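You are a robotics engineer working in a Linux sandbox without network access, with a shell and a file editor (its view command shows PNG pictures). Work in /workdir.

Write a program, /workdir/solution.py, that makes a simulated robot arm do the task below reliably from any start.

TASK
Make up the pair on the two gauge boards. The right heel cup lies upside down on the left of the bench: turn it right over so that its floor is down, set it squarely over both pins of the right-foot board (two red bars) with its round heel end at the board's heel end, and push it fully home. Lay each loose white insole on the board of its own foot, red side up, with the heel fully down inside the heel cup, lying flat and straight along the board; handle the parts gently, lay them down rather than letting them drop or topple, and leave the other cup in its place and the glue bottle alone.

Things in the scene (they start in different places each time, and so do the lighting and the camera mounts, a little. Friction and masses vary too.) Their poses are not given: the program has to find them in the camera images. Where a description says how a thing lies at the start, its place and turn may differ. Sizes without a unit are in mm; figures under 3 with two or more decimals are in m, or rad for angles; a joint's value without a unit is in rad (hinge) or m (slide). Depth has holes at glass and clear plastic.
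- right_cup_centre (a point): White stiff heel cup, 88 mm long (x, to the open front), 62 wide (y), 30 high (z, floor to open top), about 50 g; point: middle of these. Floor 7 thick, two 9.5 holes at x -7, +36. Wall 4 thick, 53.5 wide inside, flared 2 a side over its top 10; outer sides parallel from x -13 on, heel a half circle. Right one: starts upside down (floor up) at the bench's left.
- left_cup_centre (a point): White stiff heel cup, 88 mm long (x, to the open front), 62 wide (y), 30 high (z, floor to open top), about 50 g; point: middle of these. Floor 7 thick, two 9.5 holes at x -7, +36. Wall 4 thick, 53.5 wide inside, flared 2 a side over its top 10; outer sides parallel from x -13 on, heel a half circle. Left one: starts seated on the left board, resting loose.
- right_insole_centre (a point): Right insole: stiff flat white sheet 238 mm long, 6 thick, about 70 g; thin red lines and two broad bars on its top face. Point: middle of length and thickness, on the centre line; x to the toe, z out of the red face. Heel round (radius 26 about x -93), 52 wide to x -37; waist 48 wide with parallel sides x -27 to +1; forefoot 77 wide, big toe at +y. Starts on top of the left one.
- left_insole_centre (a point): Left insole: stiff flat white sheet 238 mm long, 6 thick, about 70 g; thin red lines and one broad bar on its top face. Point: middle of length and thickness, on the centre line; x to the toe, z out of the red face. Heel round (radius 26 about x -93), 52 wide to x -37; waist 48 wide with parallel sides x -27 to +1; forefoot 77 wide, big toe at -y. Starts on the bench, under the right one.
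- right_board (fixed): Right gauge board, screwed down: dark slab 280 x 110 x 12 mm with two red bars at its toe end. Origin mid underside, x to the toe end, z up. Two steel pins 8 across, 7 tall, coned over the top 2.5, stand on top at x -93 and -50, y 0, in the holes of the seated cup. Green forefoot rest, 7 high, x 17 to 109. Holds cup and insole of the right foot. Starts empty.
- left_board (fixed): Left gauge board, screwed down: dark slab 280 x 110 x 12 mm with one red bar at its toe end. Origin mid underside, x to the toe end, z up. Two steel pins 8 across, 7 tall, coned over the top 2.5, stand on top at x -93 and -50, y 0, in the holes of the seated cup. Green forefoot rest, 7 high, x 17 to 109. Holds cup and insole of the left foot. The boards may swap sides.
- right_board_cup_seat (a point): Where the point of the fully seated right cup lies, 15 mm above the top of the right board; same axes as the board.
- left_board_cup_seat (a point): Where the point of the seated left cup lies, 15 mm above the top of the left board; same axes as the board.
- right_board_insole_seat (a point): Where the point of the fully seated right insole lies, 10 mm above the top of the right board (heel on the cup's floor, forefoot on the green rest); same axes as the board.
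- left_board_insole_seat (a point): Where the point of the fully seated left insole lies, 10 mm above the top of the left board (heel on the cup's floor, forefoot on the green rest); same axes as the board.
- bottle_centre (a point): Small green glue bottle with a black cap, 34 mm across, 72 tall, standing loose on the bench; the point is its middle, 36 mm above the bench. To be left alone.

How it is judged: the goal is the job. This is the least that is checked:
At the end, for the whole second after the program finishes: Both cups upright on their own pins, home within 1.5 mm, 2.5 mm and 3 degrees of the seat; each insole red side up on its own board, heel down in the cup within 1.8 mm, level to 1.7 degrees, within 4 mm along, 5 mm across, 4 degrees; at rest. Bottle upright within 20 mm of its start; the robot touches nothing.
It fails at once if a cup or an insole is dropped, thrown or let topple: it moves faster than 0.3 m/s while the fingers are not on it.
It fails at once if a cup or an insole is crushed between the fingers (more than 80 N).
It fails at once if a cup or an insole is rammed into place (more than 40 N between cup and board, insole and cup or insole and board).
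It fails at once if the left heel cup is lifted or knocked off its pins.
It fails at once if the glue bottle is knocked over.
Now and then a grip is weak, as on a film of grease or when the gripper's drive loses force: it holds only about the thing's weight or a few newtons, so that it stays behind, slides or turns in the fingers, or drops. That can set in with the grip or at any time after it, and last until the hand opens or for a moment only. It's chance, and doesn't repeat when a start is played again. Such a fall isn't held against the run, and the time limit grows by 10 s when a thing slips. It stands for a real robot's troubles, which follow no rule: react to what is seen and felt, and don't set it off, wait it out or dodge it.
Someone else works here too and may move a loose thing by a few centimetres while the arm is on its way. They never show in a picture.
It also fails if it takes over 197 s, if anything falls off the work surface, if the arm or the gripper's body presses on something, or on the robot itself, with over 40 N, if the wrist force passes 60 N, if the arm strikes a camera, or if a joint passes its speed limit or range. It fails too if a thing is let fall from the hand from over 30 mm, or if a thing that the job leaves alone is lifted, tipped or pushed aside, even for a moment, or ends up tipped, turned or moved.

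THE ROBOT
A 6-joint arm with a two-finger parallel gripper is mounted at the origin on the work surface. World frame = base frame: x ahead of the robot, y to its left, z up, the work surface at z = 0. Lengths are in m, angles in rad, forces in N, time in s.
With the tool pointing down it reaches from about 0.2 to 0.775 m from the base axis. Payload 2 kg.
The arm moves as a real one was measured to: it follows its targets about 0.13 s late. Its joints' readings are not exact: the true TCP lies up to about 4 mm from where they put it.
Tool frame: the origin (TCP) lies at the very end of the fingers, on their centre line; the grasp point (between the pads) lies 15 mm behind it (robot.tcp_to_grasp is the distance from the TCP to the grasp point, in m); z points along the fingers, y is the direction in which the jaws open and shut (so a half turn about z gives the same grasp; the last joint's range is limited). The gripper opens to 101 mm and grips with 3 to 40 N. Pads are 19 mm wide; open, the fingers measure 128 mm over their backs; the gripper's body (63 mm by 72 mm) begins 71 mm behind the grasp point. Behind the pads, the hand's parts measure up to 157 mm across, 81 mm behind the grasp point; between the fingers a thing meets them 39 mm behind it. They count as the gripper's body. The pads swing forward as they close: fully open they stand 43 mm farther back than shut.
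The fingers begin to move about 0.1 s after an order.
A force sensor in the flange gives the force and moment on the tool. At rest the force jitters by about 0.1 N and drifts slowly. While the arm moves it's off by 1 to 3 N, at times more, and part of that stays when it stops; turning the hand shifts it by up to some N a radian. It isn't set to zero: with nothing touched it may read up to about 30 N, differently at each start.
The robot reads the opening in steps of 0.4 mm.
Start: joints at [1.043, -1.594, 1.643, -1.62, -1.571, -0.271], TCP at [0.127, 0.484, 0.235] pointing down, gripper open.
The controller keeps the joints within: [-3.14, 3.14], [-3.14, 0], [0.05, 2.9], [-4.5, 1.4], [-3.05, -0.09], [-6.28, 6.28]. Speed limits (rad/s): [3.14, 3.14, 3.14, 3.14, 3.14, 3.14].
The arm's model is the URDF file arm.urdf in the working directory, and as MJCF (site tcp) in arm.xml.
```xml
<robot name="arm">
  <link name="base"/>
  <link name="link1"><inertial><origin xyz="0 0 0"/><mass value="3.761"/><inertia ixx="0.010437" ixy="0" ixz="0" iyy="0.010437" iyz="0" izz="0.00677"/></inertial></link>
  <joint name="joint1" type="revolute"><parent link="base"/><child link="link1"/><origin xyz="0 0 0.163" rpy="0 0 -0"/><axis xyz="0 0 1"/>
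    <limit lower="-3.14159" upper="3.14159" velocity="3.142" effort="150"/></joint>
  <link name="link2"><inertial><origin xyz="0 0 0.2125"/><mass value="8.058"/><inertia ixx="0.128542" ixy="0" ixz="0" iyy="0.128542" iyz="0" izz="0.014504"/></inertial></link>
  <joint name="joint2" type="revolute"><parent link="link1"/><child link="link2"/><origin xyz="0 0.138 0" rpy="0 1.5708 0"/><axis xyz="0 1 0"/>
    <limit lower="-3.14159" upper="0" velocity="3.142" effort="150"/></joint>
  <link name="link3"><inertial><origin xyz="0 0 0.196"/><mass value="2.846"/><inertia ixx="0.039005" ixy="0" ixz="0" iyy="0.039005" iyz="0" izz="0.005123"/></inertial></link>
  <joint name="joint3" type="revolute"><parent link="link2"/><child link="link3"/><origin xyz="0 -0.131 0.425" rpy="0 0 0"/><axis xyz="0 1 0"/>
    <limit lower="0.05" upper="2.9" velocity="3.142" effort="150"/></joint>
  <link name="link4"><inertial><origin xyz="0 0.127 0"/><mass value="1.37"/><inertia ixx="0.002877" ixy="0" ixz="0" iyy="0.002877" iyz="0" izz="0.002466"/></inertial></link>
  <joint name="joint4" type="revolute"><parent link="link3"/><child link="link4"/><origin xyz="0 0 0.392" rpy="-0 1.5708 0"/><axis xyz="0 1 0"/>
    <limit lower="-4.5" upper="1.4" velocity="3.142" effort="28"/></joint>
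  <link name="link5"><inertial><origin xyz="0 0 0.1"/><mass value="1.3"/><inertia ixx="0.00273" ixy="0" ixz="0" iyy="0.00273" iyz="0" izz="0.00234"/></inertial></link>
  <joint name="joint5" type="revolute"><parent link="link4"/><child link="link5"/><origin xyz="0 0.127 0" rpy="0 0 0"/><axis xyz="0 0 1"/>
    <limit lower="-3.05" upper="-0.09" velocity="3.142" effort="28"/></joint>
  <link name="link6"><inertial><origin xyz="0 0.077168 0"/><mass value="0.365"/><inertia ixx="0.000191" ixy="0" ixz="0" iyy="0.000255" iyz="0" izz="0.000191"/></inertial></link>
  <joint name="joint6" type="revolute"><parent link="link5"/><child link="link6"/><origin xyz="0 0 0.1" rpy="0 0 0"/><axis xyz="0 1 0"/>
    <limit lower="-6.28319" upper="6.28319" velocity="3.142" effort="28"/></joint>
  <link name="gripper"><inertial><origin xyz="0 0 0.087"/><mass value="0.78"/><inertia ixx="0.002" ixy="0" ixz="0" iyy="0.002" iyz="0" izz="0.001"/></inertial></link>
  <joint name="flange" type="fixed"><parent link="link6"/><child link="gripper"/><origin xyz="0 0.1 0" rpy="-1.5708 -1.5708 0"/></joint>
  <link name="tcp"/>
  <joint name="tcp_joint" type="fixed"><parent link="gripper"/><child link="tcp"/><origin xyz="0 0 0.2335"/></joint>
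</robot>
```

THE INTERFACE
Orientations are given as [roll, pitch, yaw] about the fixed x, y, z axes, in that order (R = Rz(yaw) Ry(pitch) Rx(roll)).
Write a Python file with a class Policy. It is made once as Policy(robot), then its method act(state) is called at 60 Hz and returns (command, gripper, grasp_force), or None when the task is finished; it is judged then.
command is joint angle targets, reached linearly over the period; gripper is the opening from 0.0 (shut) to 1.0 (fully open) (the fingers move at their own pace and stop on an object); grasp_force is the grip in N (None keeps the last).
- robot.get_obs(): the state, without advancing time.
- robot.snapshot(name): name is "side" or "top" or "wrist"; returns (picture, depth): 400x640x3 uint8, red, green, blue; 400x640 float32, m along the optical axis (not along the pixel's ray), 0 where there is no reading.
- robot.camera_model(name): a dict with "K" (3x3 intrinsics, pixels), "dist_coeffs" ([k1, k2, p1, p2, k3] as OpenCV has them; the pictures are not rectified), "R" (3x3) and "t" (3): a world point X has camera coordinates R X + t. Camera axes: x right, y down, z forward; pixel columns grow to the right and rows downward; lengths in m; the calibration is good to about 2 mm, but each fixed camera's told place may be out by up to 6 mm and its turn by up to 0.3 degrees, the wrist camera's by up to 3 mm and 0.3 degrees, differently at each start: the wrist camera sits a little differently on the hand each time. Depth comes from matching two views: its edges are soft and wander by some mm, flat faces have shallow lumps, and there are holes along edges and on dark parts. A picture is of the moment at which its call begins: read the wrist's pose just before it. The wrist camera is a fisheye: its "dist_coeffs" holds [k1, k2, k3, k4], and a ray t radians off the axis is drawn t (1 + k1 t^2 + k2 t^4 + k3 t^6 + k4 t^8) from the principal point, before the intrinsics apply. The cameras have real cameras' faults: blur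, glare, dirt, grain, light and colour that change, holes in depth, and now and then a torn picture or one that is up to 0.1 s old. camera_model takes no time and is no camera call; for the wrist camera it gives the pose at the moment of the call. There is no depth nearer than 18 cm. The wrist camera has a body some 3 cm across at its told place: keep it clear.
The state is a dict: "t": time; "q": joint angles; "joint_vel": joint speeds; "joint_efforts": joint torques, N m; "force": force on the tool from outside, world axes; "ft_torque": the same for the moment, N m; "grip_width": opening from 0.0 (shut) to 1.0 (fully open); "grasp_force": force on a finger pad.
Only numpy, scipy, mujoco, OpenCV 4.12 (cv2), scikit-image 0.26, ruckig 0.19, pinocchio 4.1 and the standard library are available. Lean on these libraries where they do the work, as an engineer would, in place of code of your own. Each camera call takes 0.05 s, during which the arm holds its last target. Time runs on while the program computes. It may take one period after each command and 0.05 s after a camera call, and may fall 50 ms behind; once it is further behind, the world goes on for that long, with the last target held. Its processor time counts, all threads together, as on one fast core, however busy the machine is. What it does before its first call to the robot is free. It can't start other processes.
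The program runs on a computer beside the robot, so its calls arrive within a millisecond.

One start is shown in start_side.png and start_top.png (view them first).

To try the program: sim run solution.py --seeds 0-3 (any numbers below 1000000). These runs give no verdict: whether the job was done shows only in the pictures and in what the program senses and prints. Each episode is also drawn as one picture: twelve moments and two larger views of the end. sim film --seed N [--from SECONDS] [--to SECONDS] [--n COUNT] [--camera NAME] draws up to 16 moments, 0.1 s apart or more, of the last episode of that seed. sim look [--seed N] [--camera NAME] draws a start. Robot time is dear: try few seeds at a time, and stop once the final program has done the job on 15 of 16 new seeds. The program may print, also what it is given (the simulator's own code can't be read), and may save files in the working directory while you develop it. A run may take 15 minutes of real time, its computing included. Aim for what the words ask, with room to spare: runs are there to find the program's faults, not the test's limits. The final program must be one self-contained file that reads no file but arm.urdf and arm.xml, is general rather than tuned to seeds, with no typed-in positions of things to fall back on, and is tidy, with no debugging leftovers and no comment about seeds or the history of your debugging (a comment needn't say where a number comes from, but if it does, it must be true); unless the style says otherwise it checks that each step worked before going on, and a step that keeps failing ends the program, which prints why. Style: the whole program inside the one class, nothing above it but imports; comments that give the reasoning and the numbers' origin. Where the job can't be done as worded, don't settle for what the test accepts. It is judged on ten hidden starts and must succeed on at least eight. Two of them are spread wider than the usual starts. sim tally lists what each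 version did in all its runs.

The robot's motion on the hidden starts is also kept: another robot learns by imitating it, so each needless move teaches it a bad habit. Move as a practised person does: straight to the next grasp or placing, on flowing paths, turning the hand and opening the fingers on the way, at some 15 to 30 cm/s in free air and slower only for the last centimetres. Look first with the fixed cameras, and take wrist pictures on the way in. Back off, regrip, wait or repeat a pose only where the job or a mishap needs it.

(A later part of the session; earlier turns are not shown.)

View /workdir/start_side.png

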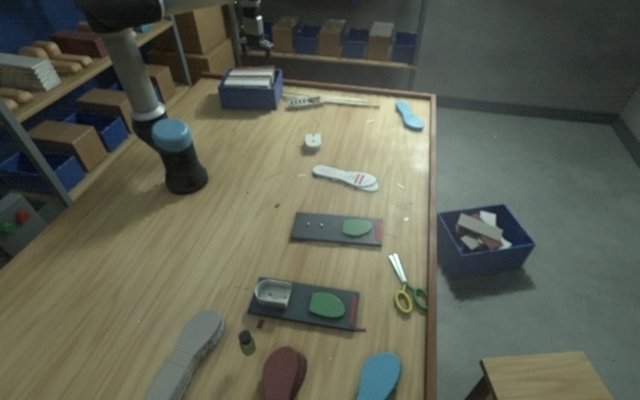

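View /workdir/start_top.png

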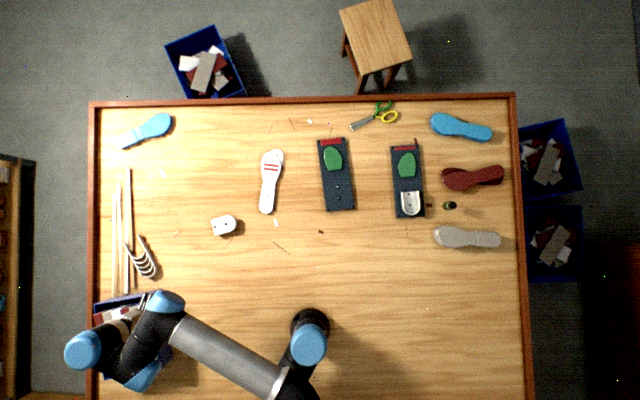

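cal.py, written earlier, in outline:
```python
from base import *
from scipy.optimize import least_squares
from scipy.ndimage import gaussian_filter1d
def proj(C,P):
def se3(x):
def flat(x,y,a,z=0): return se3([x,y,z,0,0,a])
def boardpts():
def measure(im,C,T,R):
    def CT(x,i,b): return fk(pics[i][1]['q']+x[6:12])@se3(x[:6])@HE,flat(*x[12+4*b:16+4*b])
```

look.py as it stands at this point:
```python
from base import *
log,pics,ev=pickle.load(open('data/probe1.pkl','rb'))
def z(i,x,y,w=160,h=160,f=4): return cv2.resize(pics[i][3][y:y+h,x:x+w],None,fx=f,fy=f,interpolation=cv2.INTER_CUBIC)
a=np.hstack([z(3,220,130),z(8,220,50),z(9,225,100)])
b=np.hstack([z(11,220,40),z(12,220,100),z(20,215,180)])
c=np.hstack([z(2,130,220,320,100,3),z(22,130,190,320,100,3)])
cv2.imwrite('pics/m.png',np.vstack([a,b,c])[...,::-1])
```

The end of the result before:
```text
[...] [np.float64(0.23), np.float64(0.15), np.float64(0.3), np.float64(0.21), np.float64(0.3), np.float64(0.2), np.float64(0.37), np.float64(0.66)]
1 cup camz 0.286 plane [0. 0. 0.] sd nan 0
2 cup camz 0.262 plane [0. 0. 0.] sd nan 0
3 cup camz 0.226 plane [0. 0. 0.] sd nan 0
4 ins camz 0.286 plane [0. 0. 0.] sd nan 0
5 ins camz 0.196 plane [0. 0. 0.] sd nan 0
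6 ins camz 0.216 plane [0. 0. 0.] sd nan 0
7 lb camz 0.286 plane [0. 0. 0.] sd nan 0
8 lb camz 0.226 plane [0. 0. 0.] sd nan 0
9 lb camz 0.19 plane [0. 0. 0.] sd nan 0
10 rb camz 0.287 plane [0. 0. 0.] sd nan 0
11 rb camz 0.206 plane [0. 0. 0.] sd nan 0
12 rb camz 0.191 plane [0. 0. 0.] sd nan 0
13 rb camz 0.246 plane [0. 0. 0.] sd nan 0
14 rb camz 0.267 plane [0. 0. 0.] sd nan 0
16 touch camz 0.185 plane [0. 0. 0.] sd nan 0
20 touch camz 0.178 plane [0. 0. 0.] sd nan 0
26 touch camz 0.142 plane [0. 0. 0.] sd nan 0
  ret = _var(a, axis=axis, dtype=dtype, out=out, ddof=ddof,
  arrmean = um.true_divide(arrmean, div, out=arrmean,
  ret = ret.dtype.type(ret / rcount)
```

```bash
cd /workdir; cat > look.py <<'E'
from cal import *
def back(w): return .055*(.998-np.sqrt(1-(.058+w*.918)**2))
out=[]
for i in [15,17,19,21,23,25]:
    w=pics[i][1]['grip_width'];im=(255*(pics[i][3]/255.)**.6).astype('u1')
    # rectify onto plane x=+9.5 of the tool frame
    z,y=np.mgrid[.012:-.11:-.0002,-.08:.08:.00025]
    uv=proj(HE,np.stack([0*y+.0095,y,z-back(w)],-1));o=cv2.remap(im,uv,None,cv2.INTER_CUBIC)
    for k in range(60,610,50): o[k,::4]=(0,0,255)
    for sg in (1,-1): o[::4,int(320+sg*w*.0505/.00025)]=(255,0,0)
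    out.append(o)
cv2.imwrite('pics/m.png',np.vstack([np.hstack(out[:3]),np.hstack(out[3:])])[...,::-1])
E
python look.py
```

View /workdir/pics/m.png

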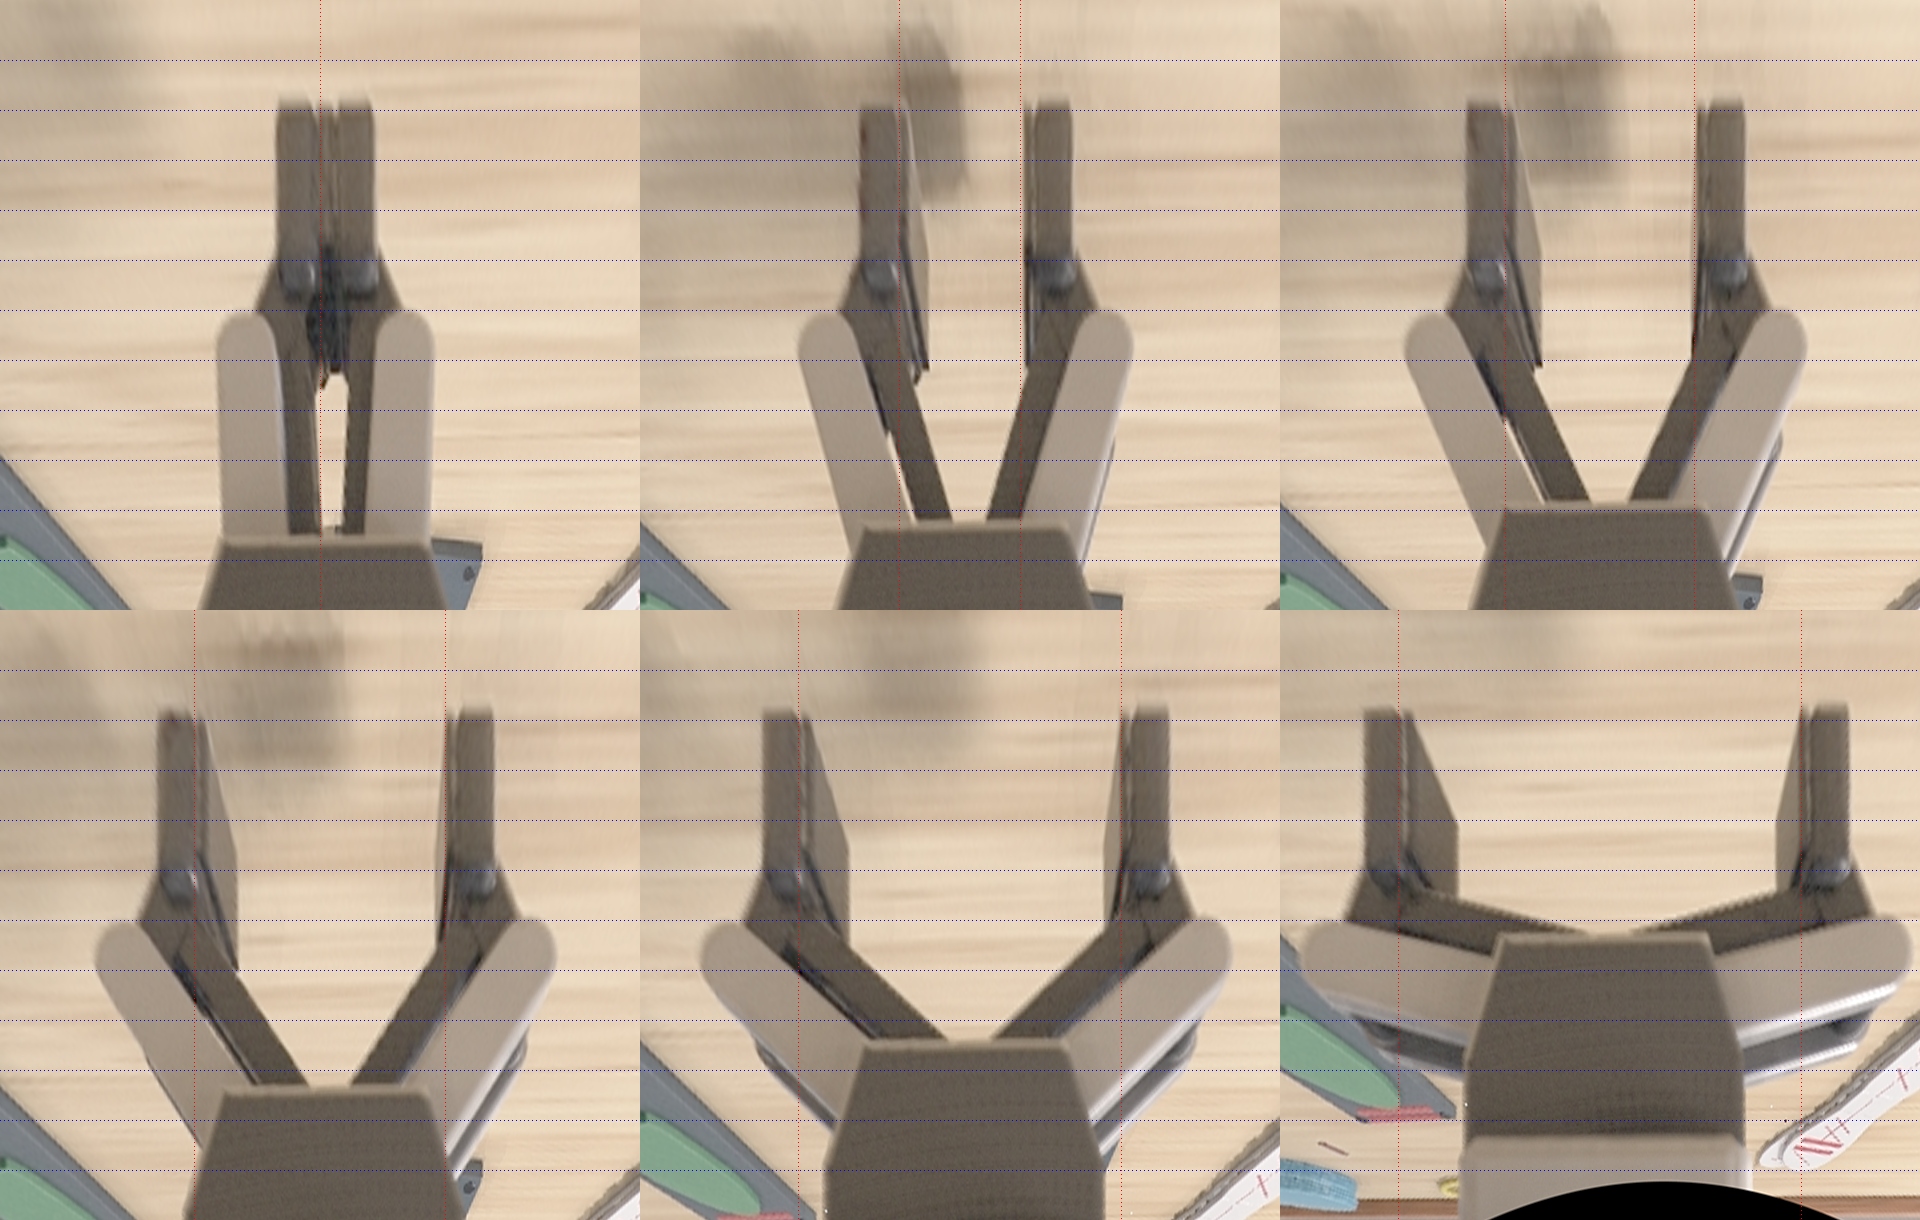

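```bash
cd /workdir; cat > cal2.py <<'E'
from cal import *
import glob
def back(w): return .055*(.998-np.sqrt(1-(.058+w*.918)**2))
def fing(w,th=.012,hw=.0095):
    E=[];h=w*.0505;z=-back(w)
    for sg in(1,-1):
        def add(a,b,o,n,tag):
            a,b=np.array(a),np.array(b)
            for u in np.linspace(0,1,n):E.append([a+u*(b-a),(b-a)/np.linalg.norm(b-a),o,[tag,sg,0]])
        add((hw,sg*(h+.002),z),(hw,sg*(h+th-.002),z),(0,0,1),8,0)
        add((hw,sg*(h+th),z-.004),(hw,sg*(h+th),z-.026),(0,sg,0),10,1)
        if sg*(sg*h-.0157)>.008:
            add((.007,sg*h,z),(-.007,sg*h,z),(0,-sg,0),10,2)
            if w>.55:add((-hw,sg*h,z-.003),(-hw,sg*h,z-.012),(0,-sg,0),6,3)
    return np.array(E,float)
def meas(im,C,E,R):
    p=E[:,0];v=p-C[:3,3]
    m=np.cross(E[:,1],v);m/=np.linalg.norm(m,axis=1)[:,None];m*=np.sign((m*E[:,2]).sum(1))[:,None]
    px=np.linalg.norm(v,axis=1)/247;s=np.arange(-R,R+.01,.25)
    uv=proj(C,p[:,None]+m[:,None]*(px[:,None]*s)[...,None]);pr=cv2.remap(im[...,0].astype('f4'),uv,None,cv2.INTER_CUBIC)
    g=gaussian_filter1d(pr,2,axis=1,order=1);k=np.clip(g.argmax(1),1,len(s)-2);a=np.arange(len(k))
    d=.5*(g[a,k-1]-g[a,k+1])/(g[a,k-1]-2*g[a,k]+g[a,k+1]-1e-6);off=(s[k]+.25*np.clip(d,-1,1))*px
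    return (p+m*off[:,None]-C[:3,3])@C[:3,:3],m@C[:3,:3],px
def fitf(ims):
    x=np.zeros(7)
    def CC(x):
        C=HE.copy();C[:3,3]+=x[:3];C[:3,:3]=se3(np.r_[0,0,0,x[3:6]])[:3,:3]@C[:3,:3];return C
    for R in(9,4,2,2):
        Es=[fing(w) for im,w in ims];Ms=[meas(im,CC(x),E,R) for (im,w),E in zip(ims,Es)]
        def res(x):
            A=np.linalg.inv(CC(x));return np.concatenate([((E[:,0]@A[:3,:3].T+A[:3,3]-q)*m).sum(1)/px+x[6]*1e3*(E[:,3,0]==1) for E,(q,m,px) in zip(Es,Ms)]+[x[:3]/.002*.4,x[3:6]/.002*.4])
        x=least_squares(res,x,loss='soft_l1',f_scale=.3,x_scale=.001).x
    r=res(x)[:-6];tg=np.concatenate(Es)[:,3]
    print(x[:3]*1e3,np.degrees(x[3:6]),'outer px %.2f'%(x[6]*1e3),np.array([np.median(r[(tg[:,0]==k)&(tg[:,1]==s)]) if ((tg[:,0]==k)&(tg[:,1]==s)).any() else 9 for k in range(4) for s in (1,-1)]))
    return CC(x)
if __name__=='__main__':
  for i in [0,1,4,19,21,23,25]: print(pics[i][1]['grip_width'],end=' ');fitf([(pics[i][3],pics[i][1]['grip_width'])])
  C0=fitf([(pics[i][3],pics[i][1]['grip_width']) for i in [19,21,23,25]]);np.save('data/he0.npy',C0)
  def plane(C,d,tcp):
    P=(RAY*d[...,None])@C[:3,:3].T+C[:3,3]
    ok=(d>0)&(abs(P[...,2])<.009)&(np.hypot(*(P[...,:2]-C[:2,3]).transpose(2,0,1))<.25);Q=P[ok]
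    for k in range(3):
        A=np.c_[Q[:,:2]-tcp[:2],np.ones(len(Q))];c=np.linalg.lstsq(A,Q[:,2])[0];Q=Q[abs(A@c-Q[:,2])<.002]
    return c*1e3
  for i in (15,16,18,20,22,24):
    T=fk(pics[i][1]['q']);print(i,plane(T@C0,pics[i][4],T[:3,3]),(T[2,3]+back(pics[i][1]['grip_width']))*1e3)
  for f in sorted(glob.glob('data/start*'),key=os.path.getmtime):
    d=pickle.load(open(f,'rb'));C=fitf([(d['wrist'][0][1],1.)]);T=fk(d['obs']['q']);print('     ',plane(T@C,d['wrist'][0][2],T[:3,3]))
E
python cal2.py
```

```text
0.9985119047619048 [ 2.39 -0.98  3.52] [-0.21  0.01  0.19] outer px 0.46 [ 0.33 -0.19 -0.26  0.27 -0.18  0.1  -0.02  0.17]
0.9985119047619048 [ 2.08 -1.25  3.96] [-0.24  0.01  0.08] outer px -0.01 [ 0.03 -0.07 -0.27  0.25 -0.27  0.03 -0.    0.44]
0.9985119047619048 [ 2.31 -1.95  4.08] [-0.67  0.01  0.28] outer px -0.38 [ 0.01  0.08 -0.53  0.69 -0.17  0.02 -0.22  1.19]
0.4683928571428571 [ 1.11 -0.96  6.25] [-0.02  0.    0.07] outer px -0.33 [-0.12  0.02 -0.01  0.02  9.    0.    9.    9.  ]
0.6208928571428571 [ 2.3  -0.93  3.77] [-0.12  0.    0.05] outer px 0.11 [-0.09 -0.15 -0.1   0.16 -0.12  0.16 -0.05 -0.04]
0.7988095238095239 [ 2.13 -1.2   4.  ] [-0.23  0.01  0.09] outer px -0.01 [-0.01 -0.19 -0.2   0.17 -0.21  0.21 -0.01  0.01]
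0.9985119047619048 [ 2.28 -1.13  3.78] [-0.2   0.01  0.13] outer px 0.13 [ 0.1  -0.19 -0.19  0.12 -0.26  0.07  0.04  0.05]
[ 2.43 -2.    3.79] [-0.47 -0.04 -0.02] outer px 0.16 [ 0.   -0.2  -0.13  0.11 -0.14  0.08  0.02  0.04]
15 [ 6.24  7.87 -1.59] 59.98205752099428
16 [ 5.93  7.75 -1.86] -0.6131864843171031
18 [ 5.66  7.67 -1.85] -0.5669839985802685
20 [ 5.73  7.77 -1.87] -0.5293973610538856
22 [ 5.9   7.77 -1.89] -0.5288057526354126
24 [ 6.11  7.73 -1.98] -0.43795538181996135
[ 2.53 -0.99  2.99] [-0.21  0.01  0.17] outer px 0.48 [ 0.28 -0.23 -0.3   0.29 -0.17  0.14 -0.03  0.12]
      [-6.39  8.3  -0.05]
[0.71 0.08 2.85] [-0.08  0.01  0.14] outer px 0.33 [-0.04  0.11 -0.04  0.13 -0.06 -0.    0.06  0.06]
      [-6.43  8.96 -2.36]
[ 3.37 -0.31  1.28] [-0.    0.01  0.01] outer px 0.44 [-0.03 -0.08 -0.17  0.22 -0.11 -0.01 -0.05  0.12]
      [-2.8   9.14 -1.14]
[1.82 1.61 2.56] [-0.35  0.01  0.1 ] outer px -0.01 [-0.04 -0.16 -0.19  0.22 -0.16  0.08 -0.07  0.11]
      [-1.38  7.37 -2.56]
[ 0.84  0.41 -0.66] [-0.07 -0.01  0.31] outer px 0.38 [-0.05  0.05 -0.12  0.07 -0.12  0.02  0.02  0.12]
      [-6.17  7.23  0.38]
[ 0.58 -0.78  4.08] [-0.04  0.    0.24] outer px 0.28 [-0.12 -0.05 -0.04 -0.    0.04  0.07  0.   -0.02]
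      [-6.89  8.91 -1.98]
[1.01 0.84 2.3 ] [-0.2   0.01  0.21] outer px 0.43 [-0.04 -0.22 -0.16  0.2  -0.1   0.18 -0.04  0.04]
      [-2.51  5.8  -1.56]
[-1.05 -0.58  0.45] [-0.05 -0.01  0.05] outer px 0.16 [-0.01 -0.32 -0.2   0.24 -0.17  0.16 -0.08 -0.01]
      [-3.77  8.91 -1.07]
[2.03 0.95 2.16] [-0.02  0.01 -0.05] outer px 0.80 [ 0.27 -0.15 -0.11  0.15 -0.07  0.02 -0.08  0.32]
      [-2.96  7.9  -0.91]
[3.02 1.93 0.41] [-0.23 -0.    0.26] outer px 0.54 [-0.07 -0.19 -0.22  0.13 -0.05  0.13 -0.12  0.02]
      [-4.61  9.67 -1.33]
[ 3.7  -0.72  0.96] [-0.02  0.02  0.05] outer px 0.47 [ 0.21  0.09 -0.05  0.08 -0.11 -0.04  0.06  0.08]
      [-1.17  8.52 -2.26]
[ 0.84 -0.91  2.56] [-0.07 -0.    0.18] outer px 0.26 [-0.1  -0.15 -0.14  0.1  -0.1   0.09 -0.01 -0.05]
      [-2.94 10.73 -0.54]
```

```bash
cd /workdir; cat > cal3.py <<'E'
from cal2 import *
views=[(7,0),(8,0),(9,0),(10,1),(11,1),(12,1),(13,1),(14,1)]
x=np.r_[.002,0,.002,np.zeros(9),.6557,.0192,-.1085,0,.4887,-.2732,.0617,0,0,0,0]
def CC(x,i):
    C=HE.copy();C[:3,3]+=x[:3];C[:3,:3]=se3(np.r_[0,0,0,x[3:6]])[:3,:3]@C[:3,:3]
    return fk(pics[i][1]['q']+x[6:12])@C
def BT(x,b): return flat(*x[12+4*b:15+4*b])
rng=np.random.default_rng(0);DP={}
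for i in list(range(0,17))+[20]:
    C=CC(x,i);d=pics[i][4];X=RAY*d[...,None];P=X@C[:3,:3].T+C[:3,3]
    ok=(d>0)&(abs(P[...,2])<.006)&(np.hypot(*(P[...,:2]-C[:2,3]).transpose(2,0,1))<.25);DP[i]=X[ok][rng.choice(ok.sum(),300)]
for R in (10,6,4,2,2,2):
    Ms=[measure(pics[i][3],CC(x,i),BT(x,b),R) for i,b in views]
    def res(x,split=False):
        r=[]
        for (i,b),(idx,q,m,px) in zip(views,Ms):
            A=np.linalg.inv(CC(x,i))@BT(x,b);r.append((((B[idx,0]@A[:3,:3].T+A[:3,3]-q)*m).sum(1)/px+x[20]*1e3)/.2)
        dr=[]
        for i,X in DP.items():
            C=CC(x,i);dr.append(((X*(1+x[21]+x[22]/X[:,2:]))@C[2,:3]+C[2,3])/.0015)
        tz=(fk(pics[16][1]['q']+x[6:12])[2,3]+.0002)/.00003
        if split:return r,dr,tz
        return np.concatenate(r+dr+[np.full(30,tz/5),x[:3]/.002,x[3:6]/.003,x[6:12]/.004,x[[15,19]]/.003])
    x=least_squares(res,x,loss='soft_l1',x_scale=.001).x
    print('he',x[:3]*1e3,np.degrees(x[3:6]),'joint mrad',x[6:12]*1e3,'bias px, dscale, doff',x[20:]*1e3)
r,dr,tz=res(x,True);print(np.array([np.median(abs(a))*.2 for a in r]),np.array([np.median(a)*1.5 for a in dr]),tz,x[12:20]*1e3)
np.save('data/cal0.npy',x)
E
python cal3.py
```

```text
he [ 3.15 -1.34  0.07] [-0.27  0.12  0.18] joint mrad [-0.    0.98 -2.73  3.93 -5.02  6.04] bias px, dscale, doff [-0.08  5.04  0.98]
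he [ 2.9  -1.12  0.2 ] [-0.27  0.1   0.18] joint mrad [-0.    0.95 -2.75  4.24 -5.12  6.53] bias px, dscale, doff [-0.18  4.91  0.88]
he [ 2.61 -1.18  1.12] [-0.27  0.08  0.19] joint mrad [ 0.    0.57 -2.47  4.32 -5.34  7.24] bias px, dscale, doff [-0.36  4.55  0.14]
he [ 2.54 -1.1   1.09] [-0.28  0.08  0.2 ] joint mrad [-0.    0.44 -2.35  4.32 -5.46  7.87] bias px, dscale, doff [-0.33  4.6   0.17]
he [ 2.54 -1.1   1.1 ] [-0.28  0.08  0.2 ] joint mrad [ 0.    0.44 -2.36  4.33 -5.46  7.89] bias px, dscale, doff [-0.33  4.6   0.16]
he [ 2.54 -1.09  1.1 ] [-0.28  0.08  0.2 ] joint mrad [ 0.    0.44 -2.36  4.33 -5.46  7.88] bias px, dscale, doff [-0.33  4.6   0.16]
[0.18 0.17 0.12 0.16 0.21 0.12 0.19 0.19] [ 0.06 -0.02 -0.08 -0.06 -0.05 -0.07 -0.05 -0.07 -0.05 -0.06 -0.1  -0.12  0.11  0.04 -0.16  0.19  0.01  0.21] -1.2297107849873534 [ 655.91   16.14 -114.75   -0.    487.94 -275.03   56.2     0.  ]
```

```bash
cd /workdir; cat > look.py <<'E'
from cal import *
x=np.load('data/cal0.npy')
def CC(i):
    C=HE.copy();C[:3,3]+=x[:3];C[:3,:3]=se3(np.r_[0,0,0,x[3:6]])[:3,:3]@C[:3,:3]
    return fk(pics[i][1]['q']+x[6:12])@C
def rect(i,T,z):
    y,xx=np.mgrid[.06:-.06:-.00025,-.145:.145:.0002]
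    y,xx=np.mgrid[.05:-.05:-.0002,-.15:.15:.0002]
    P=np.stack([xx,y,0*y+z],-1)@T[:3,:3].T+T[:3,3];o=cv2.remap(pics[i][3],proj(CC(i),P),None,cv2.INTER_CUBIC)
    o[::50,::5]=(0,0,255);o[::5,::50]=(0,0,255);o[250,::2]=0;o[::2,750]=0;return o
T=flat(.6265,.2255,np.radians(-10.5))
cv2.imwrite('pics/m.png',np.vstack([rect(6,T,.012),rect(5,T,.012),rect(10,flat(*x[16:19]),.019)])[...,::-1])
E
python look.py
```

View /workdir/pics/m.png

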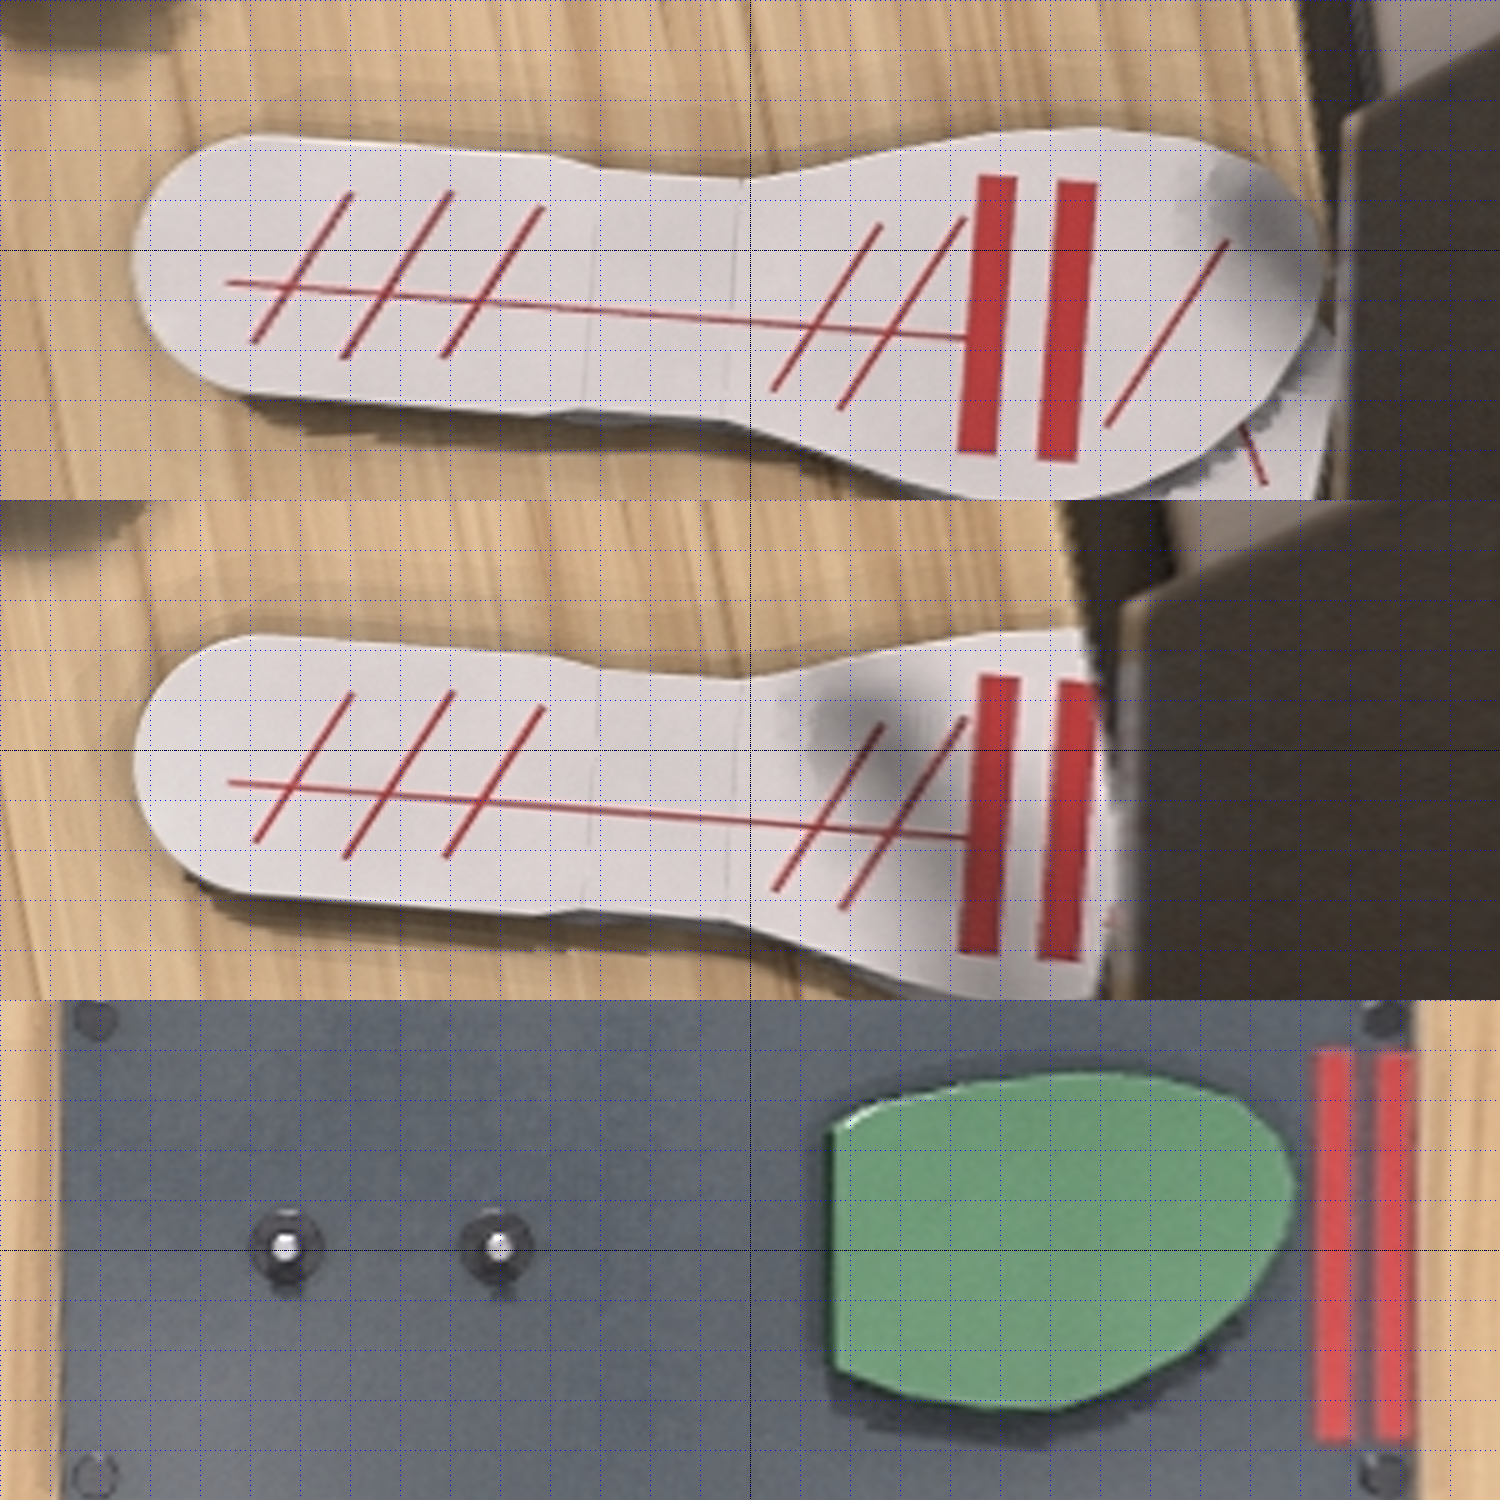

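```bash
cd /workdir; cat >> look.py <<'E'
a=np.radians(-4.2);T=T@flat(-.0976+.093*np.cos(a),-.0032+.093*np.sin(a),a)
o=rect(6,T,.012);o2=rect(4,T,.012)
cv2.imwrite('pics/m.png',np.vstack([o,o2])[...,::-1])
for i in (6,4):
    print(i)
    for xx in [-110,-93,-60,-37,-27,-13,1,10,20,30,40,50,60,70,80,90,100,105,110,115]:
        y=np.arange(-.05,.05,.0001);P=np.stack([0*y+xx/1e3,y,0*y+.012],-1)@T[:3,:3].T+T[:3,3]
        pr=cv2.remap(pics[i][3][...,2].astype('f4'),proj(CC(i),P[None]),None,cv2.INTER_CUBIC)[0];g=gaussian_filter1d(pr,4,order=1)
        from scipy.signal import find_peaks
        print(xx,(y[find_peaks(g,height=1.2)[0]]*1e3)[:2],(y[find_peaks(-g,height=1.2)[0]]*1e3)[-1:],end=' | ')
    print()
print(T)
E
python look.py
```

View /workdir/pics/m.png

```text
6
-110 [-18.7] [20.2] | -93 [-25.5 -12.5] [26.5] | -60 [-25.6  -3.1] [26.5] | -37 [-25.8  -3.2] [26.6] | -27 [-26.7 -23.8] [24.5] | -13 [-25.6 -24. ] [24.2] | 1 [-26.6 -23.9] [24.4] | 10 [-26.  -16.1] [26.5] | 20 [-28.7  -3.4] [29.2] | 30 [-31.5  -7.9] [32.1] | 40 [-36.3 -33.8] [34.6] | 50 [-39.  -35.7] [37.4] | 60 [-42.5 -36.2] [38.6] | 70 [-44.8 -35.9] [39.9] | 80 [-46.7 -32.7] [39.6] | 90 [-47.  -28.1] [39.2] | 100 [-47.3 -21. ] [36.2] | 105 [-46.5 -16.5] [34.5] | 110 [-45.1 -27.7] [-17.6] | 115 [-43.7  -0.6] [46.8] | 
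4
-110 [-18.7  18.2] [19.7] | -93 [-25.5 -13.5] [26.5] | -60 [-25.7  -2.8] [26.6] | -37 [-25.9  -3.1] [26.3] | -27 [-27.3 -23.9] [24.3] | -13 [-26.4 -23.9] [24.6] | 1 [-26.9 -23.8] [24.3] | 10 [-25.8 -16.2] [26.8] | 20 [-28.4   0.2] [29.5] | 30 [-31.1  -7.9] [32.4] | 40 [-37.5 -33.8] [35.1] | 50 [-40.6 -35.5] [37.2] | 60 [-43.7 -36. ] [38.9] | 70 [-45.6 -35.3] [39.7] | 80 [-47.6 -32.9] [39.3] | 90 [-47.8 -27.9] [38.9] | 100 [-47.7 -23.5] [36.4] | 105 [-46.6 -22.4] [34.6] | 110 [-45.5 -28. ] [31.2] | 115 [-44.1  -2.5] [26.2] | 
[[ 0.97  0.25  0.    0.62]
 [-0.25  0.97  0.    0.22]
 [ 0.    0.    1.    0.  ]
 [ 0.    0.    0.    1.  ]]
```

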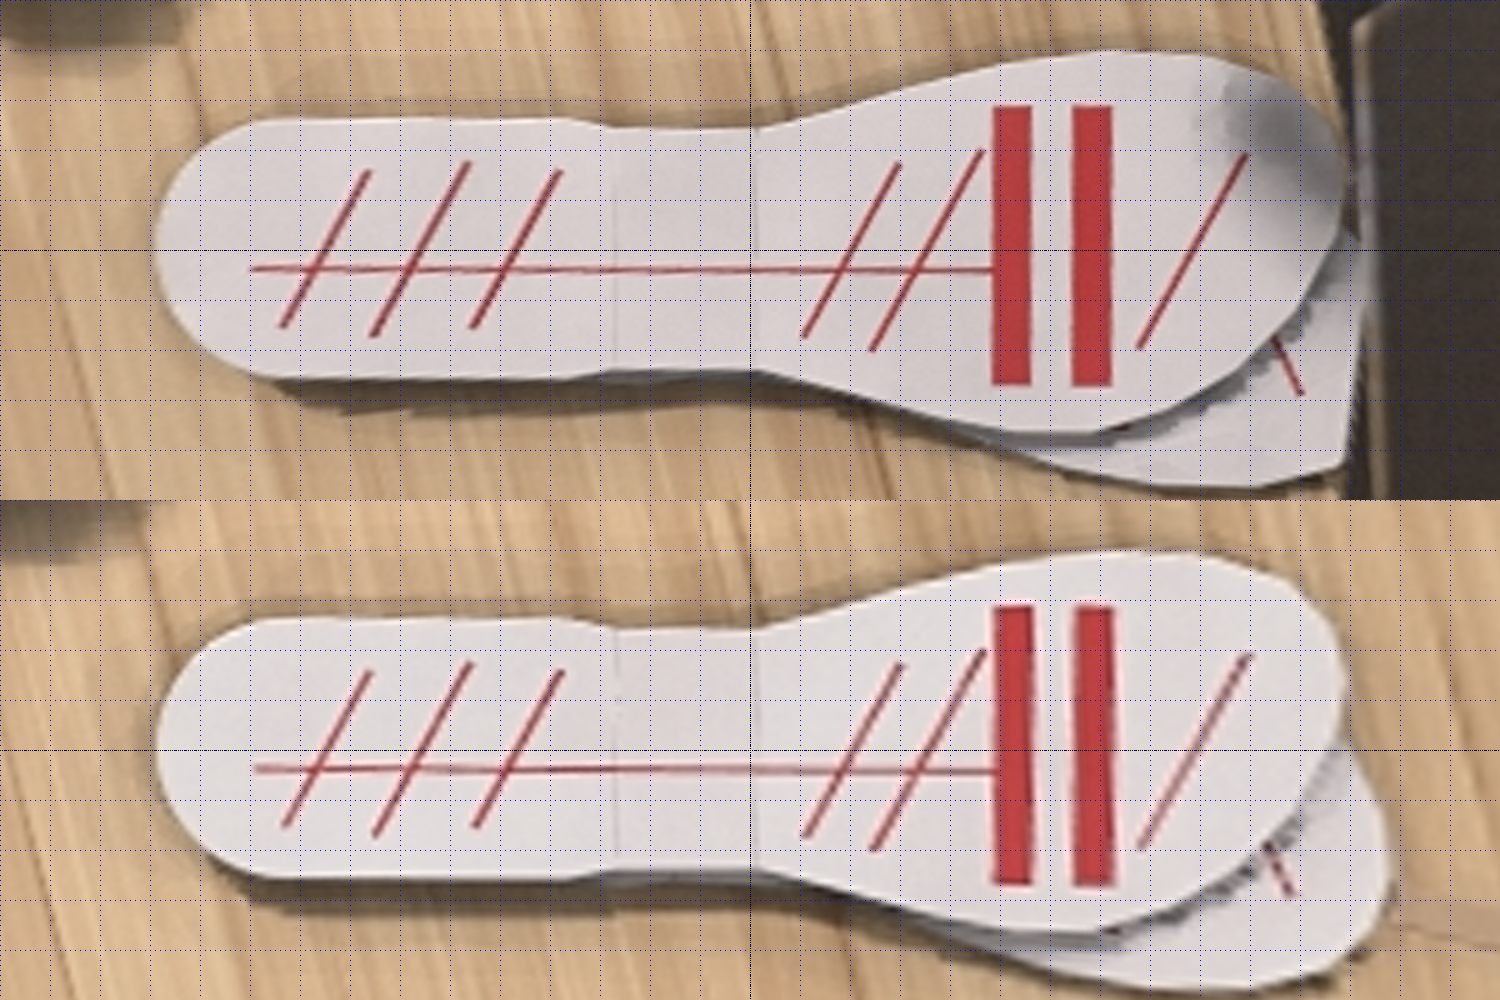

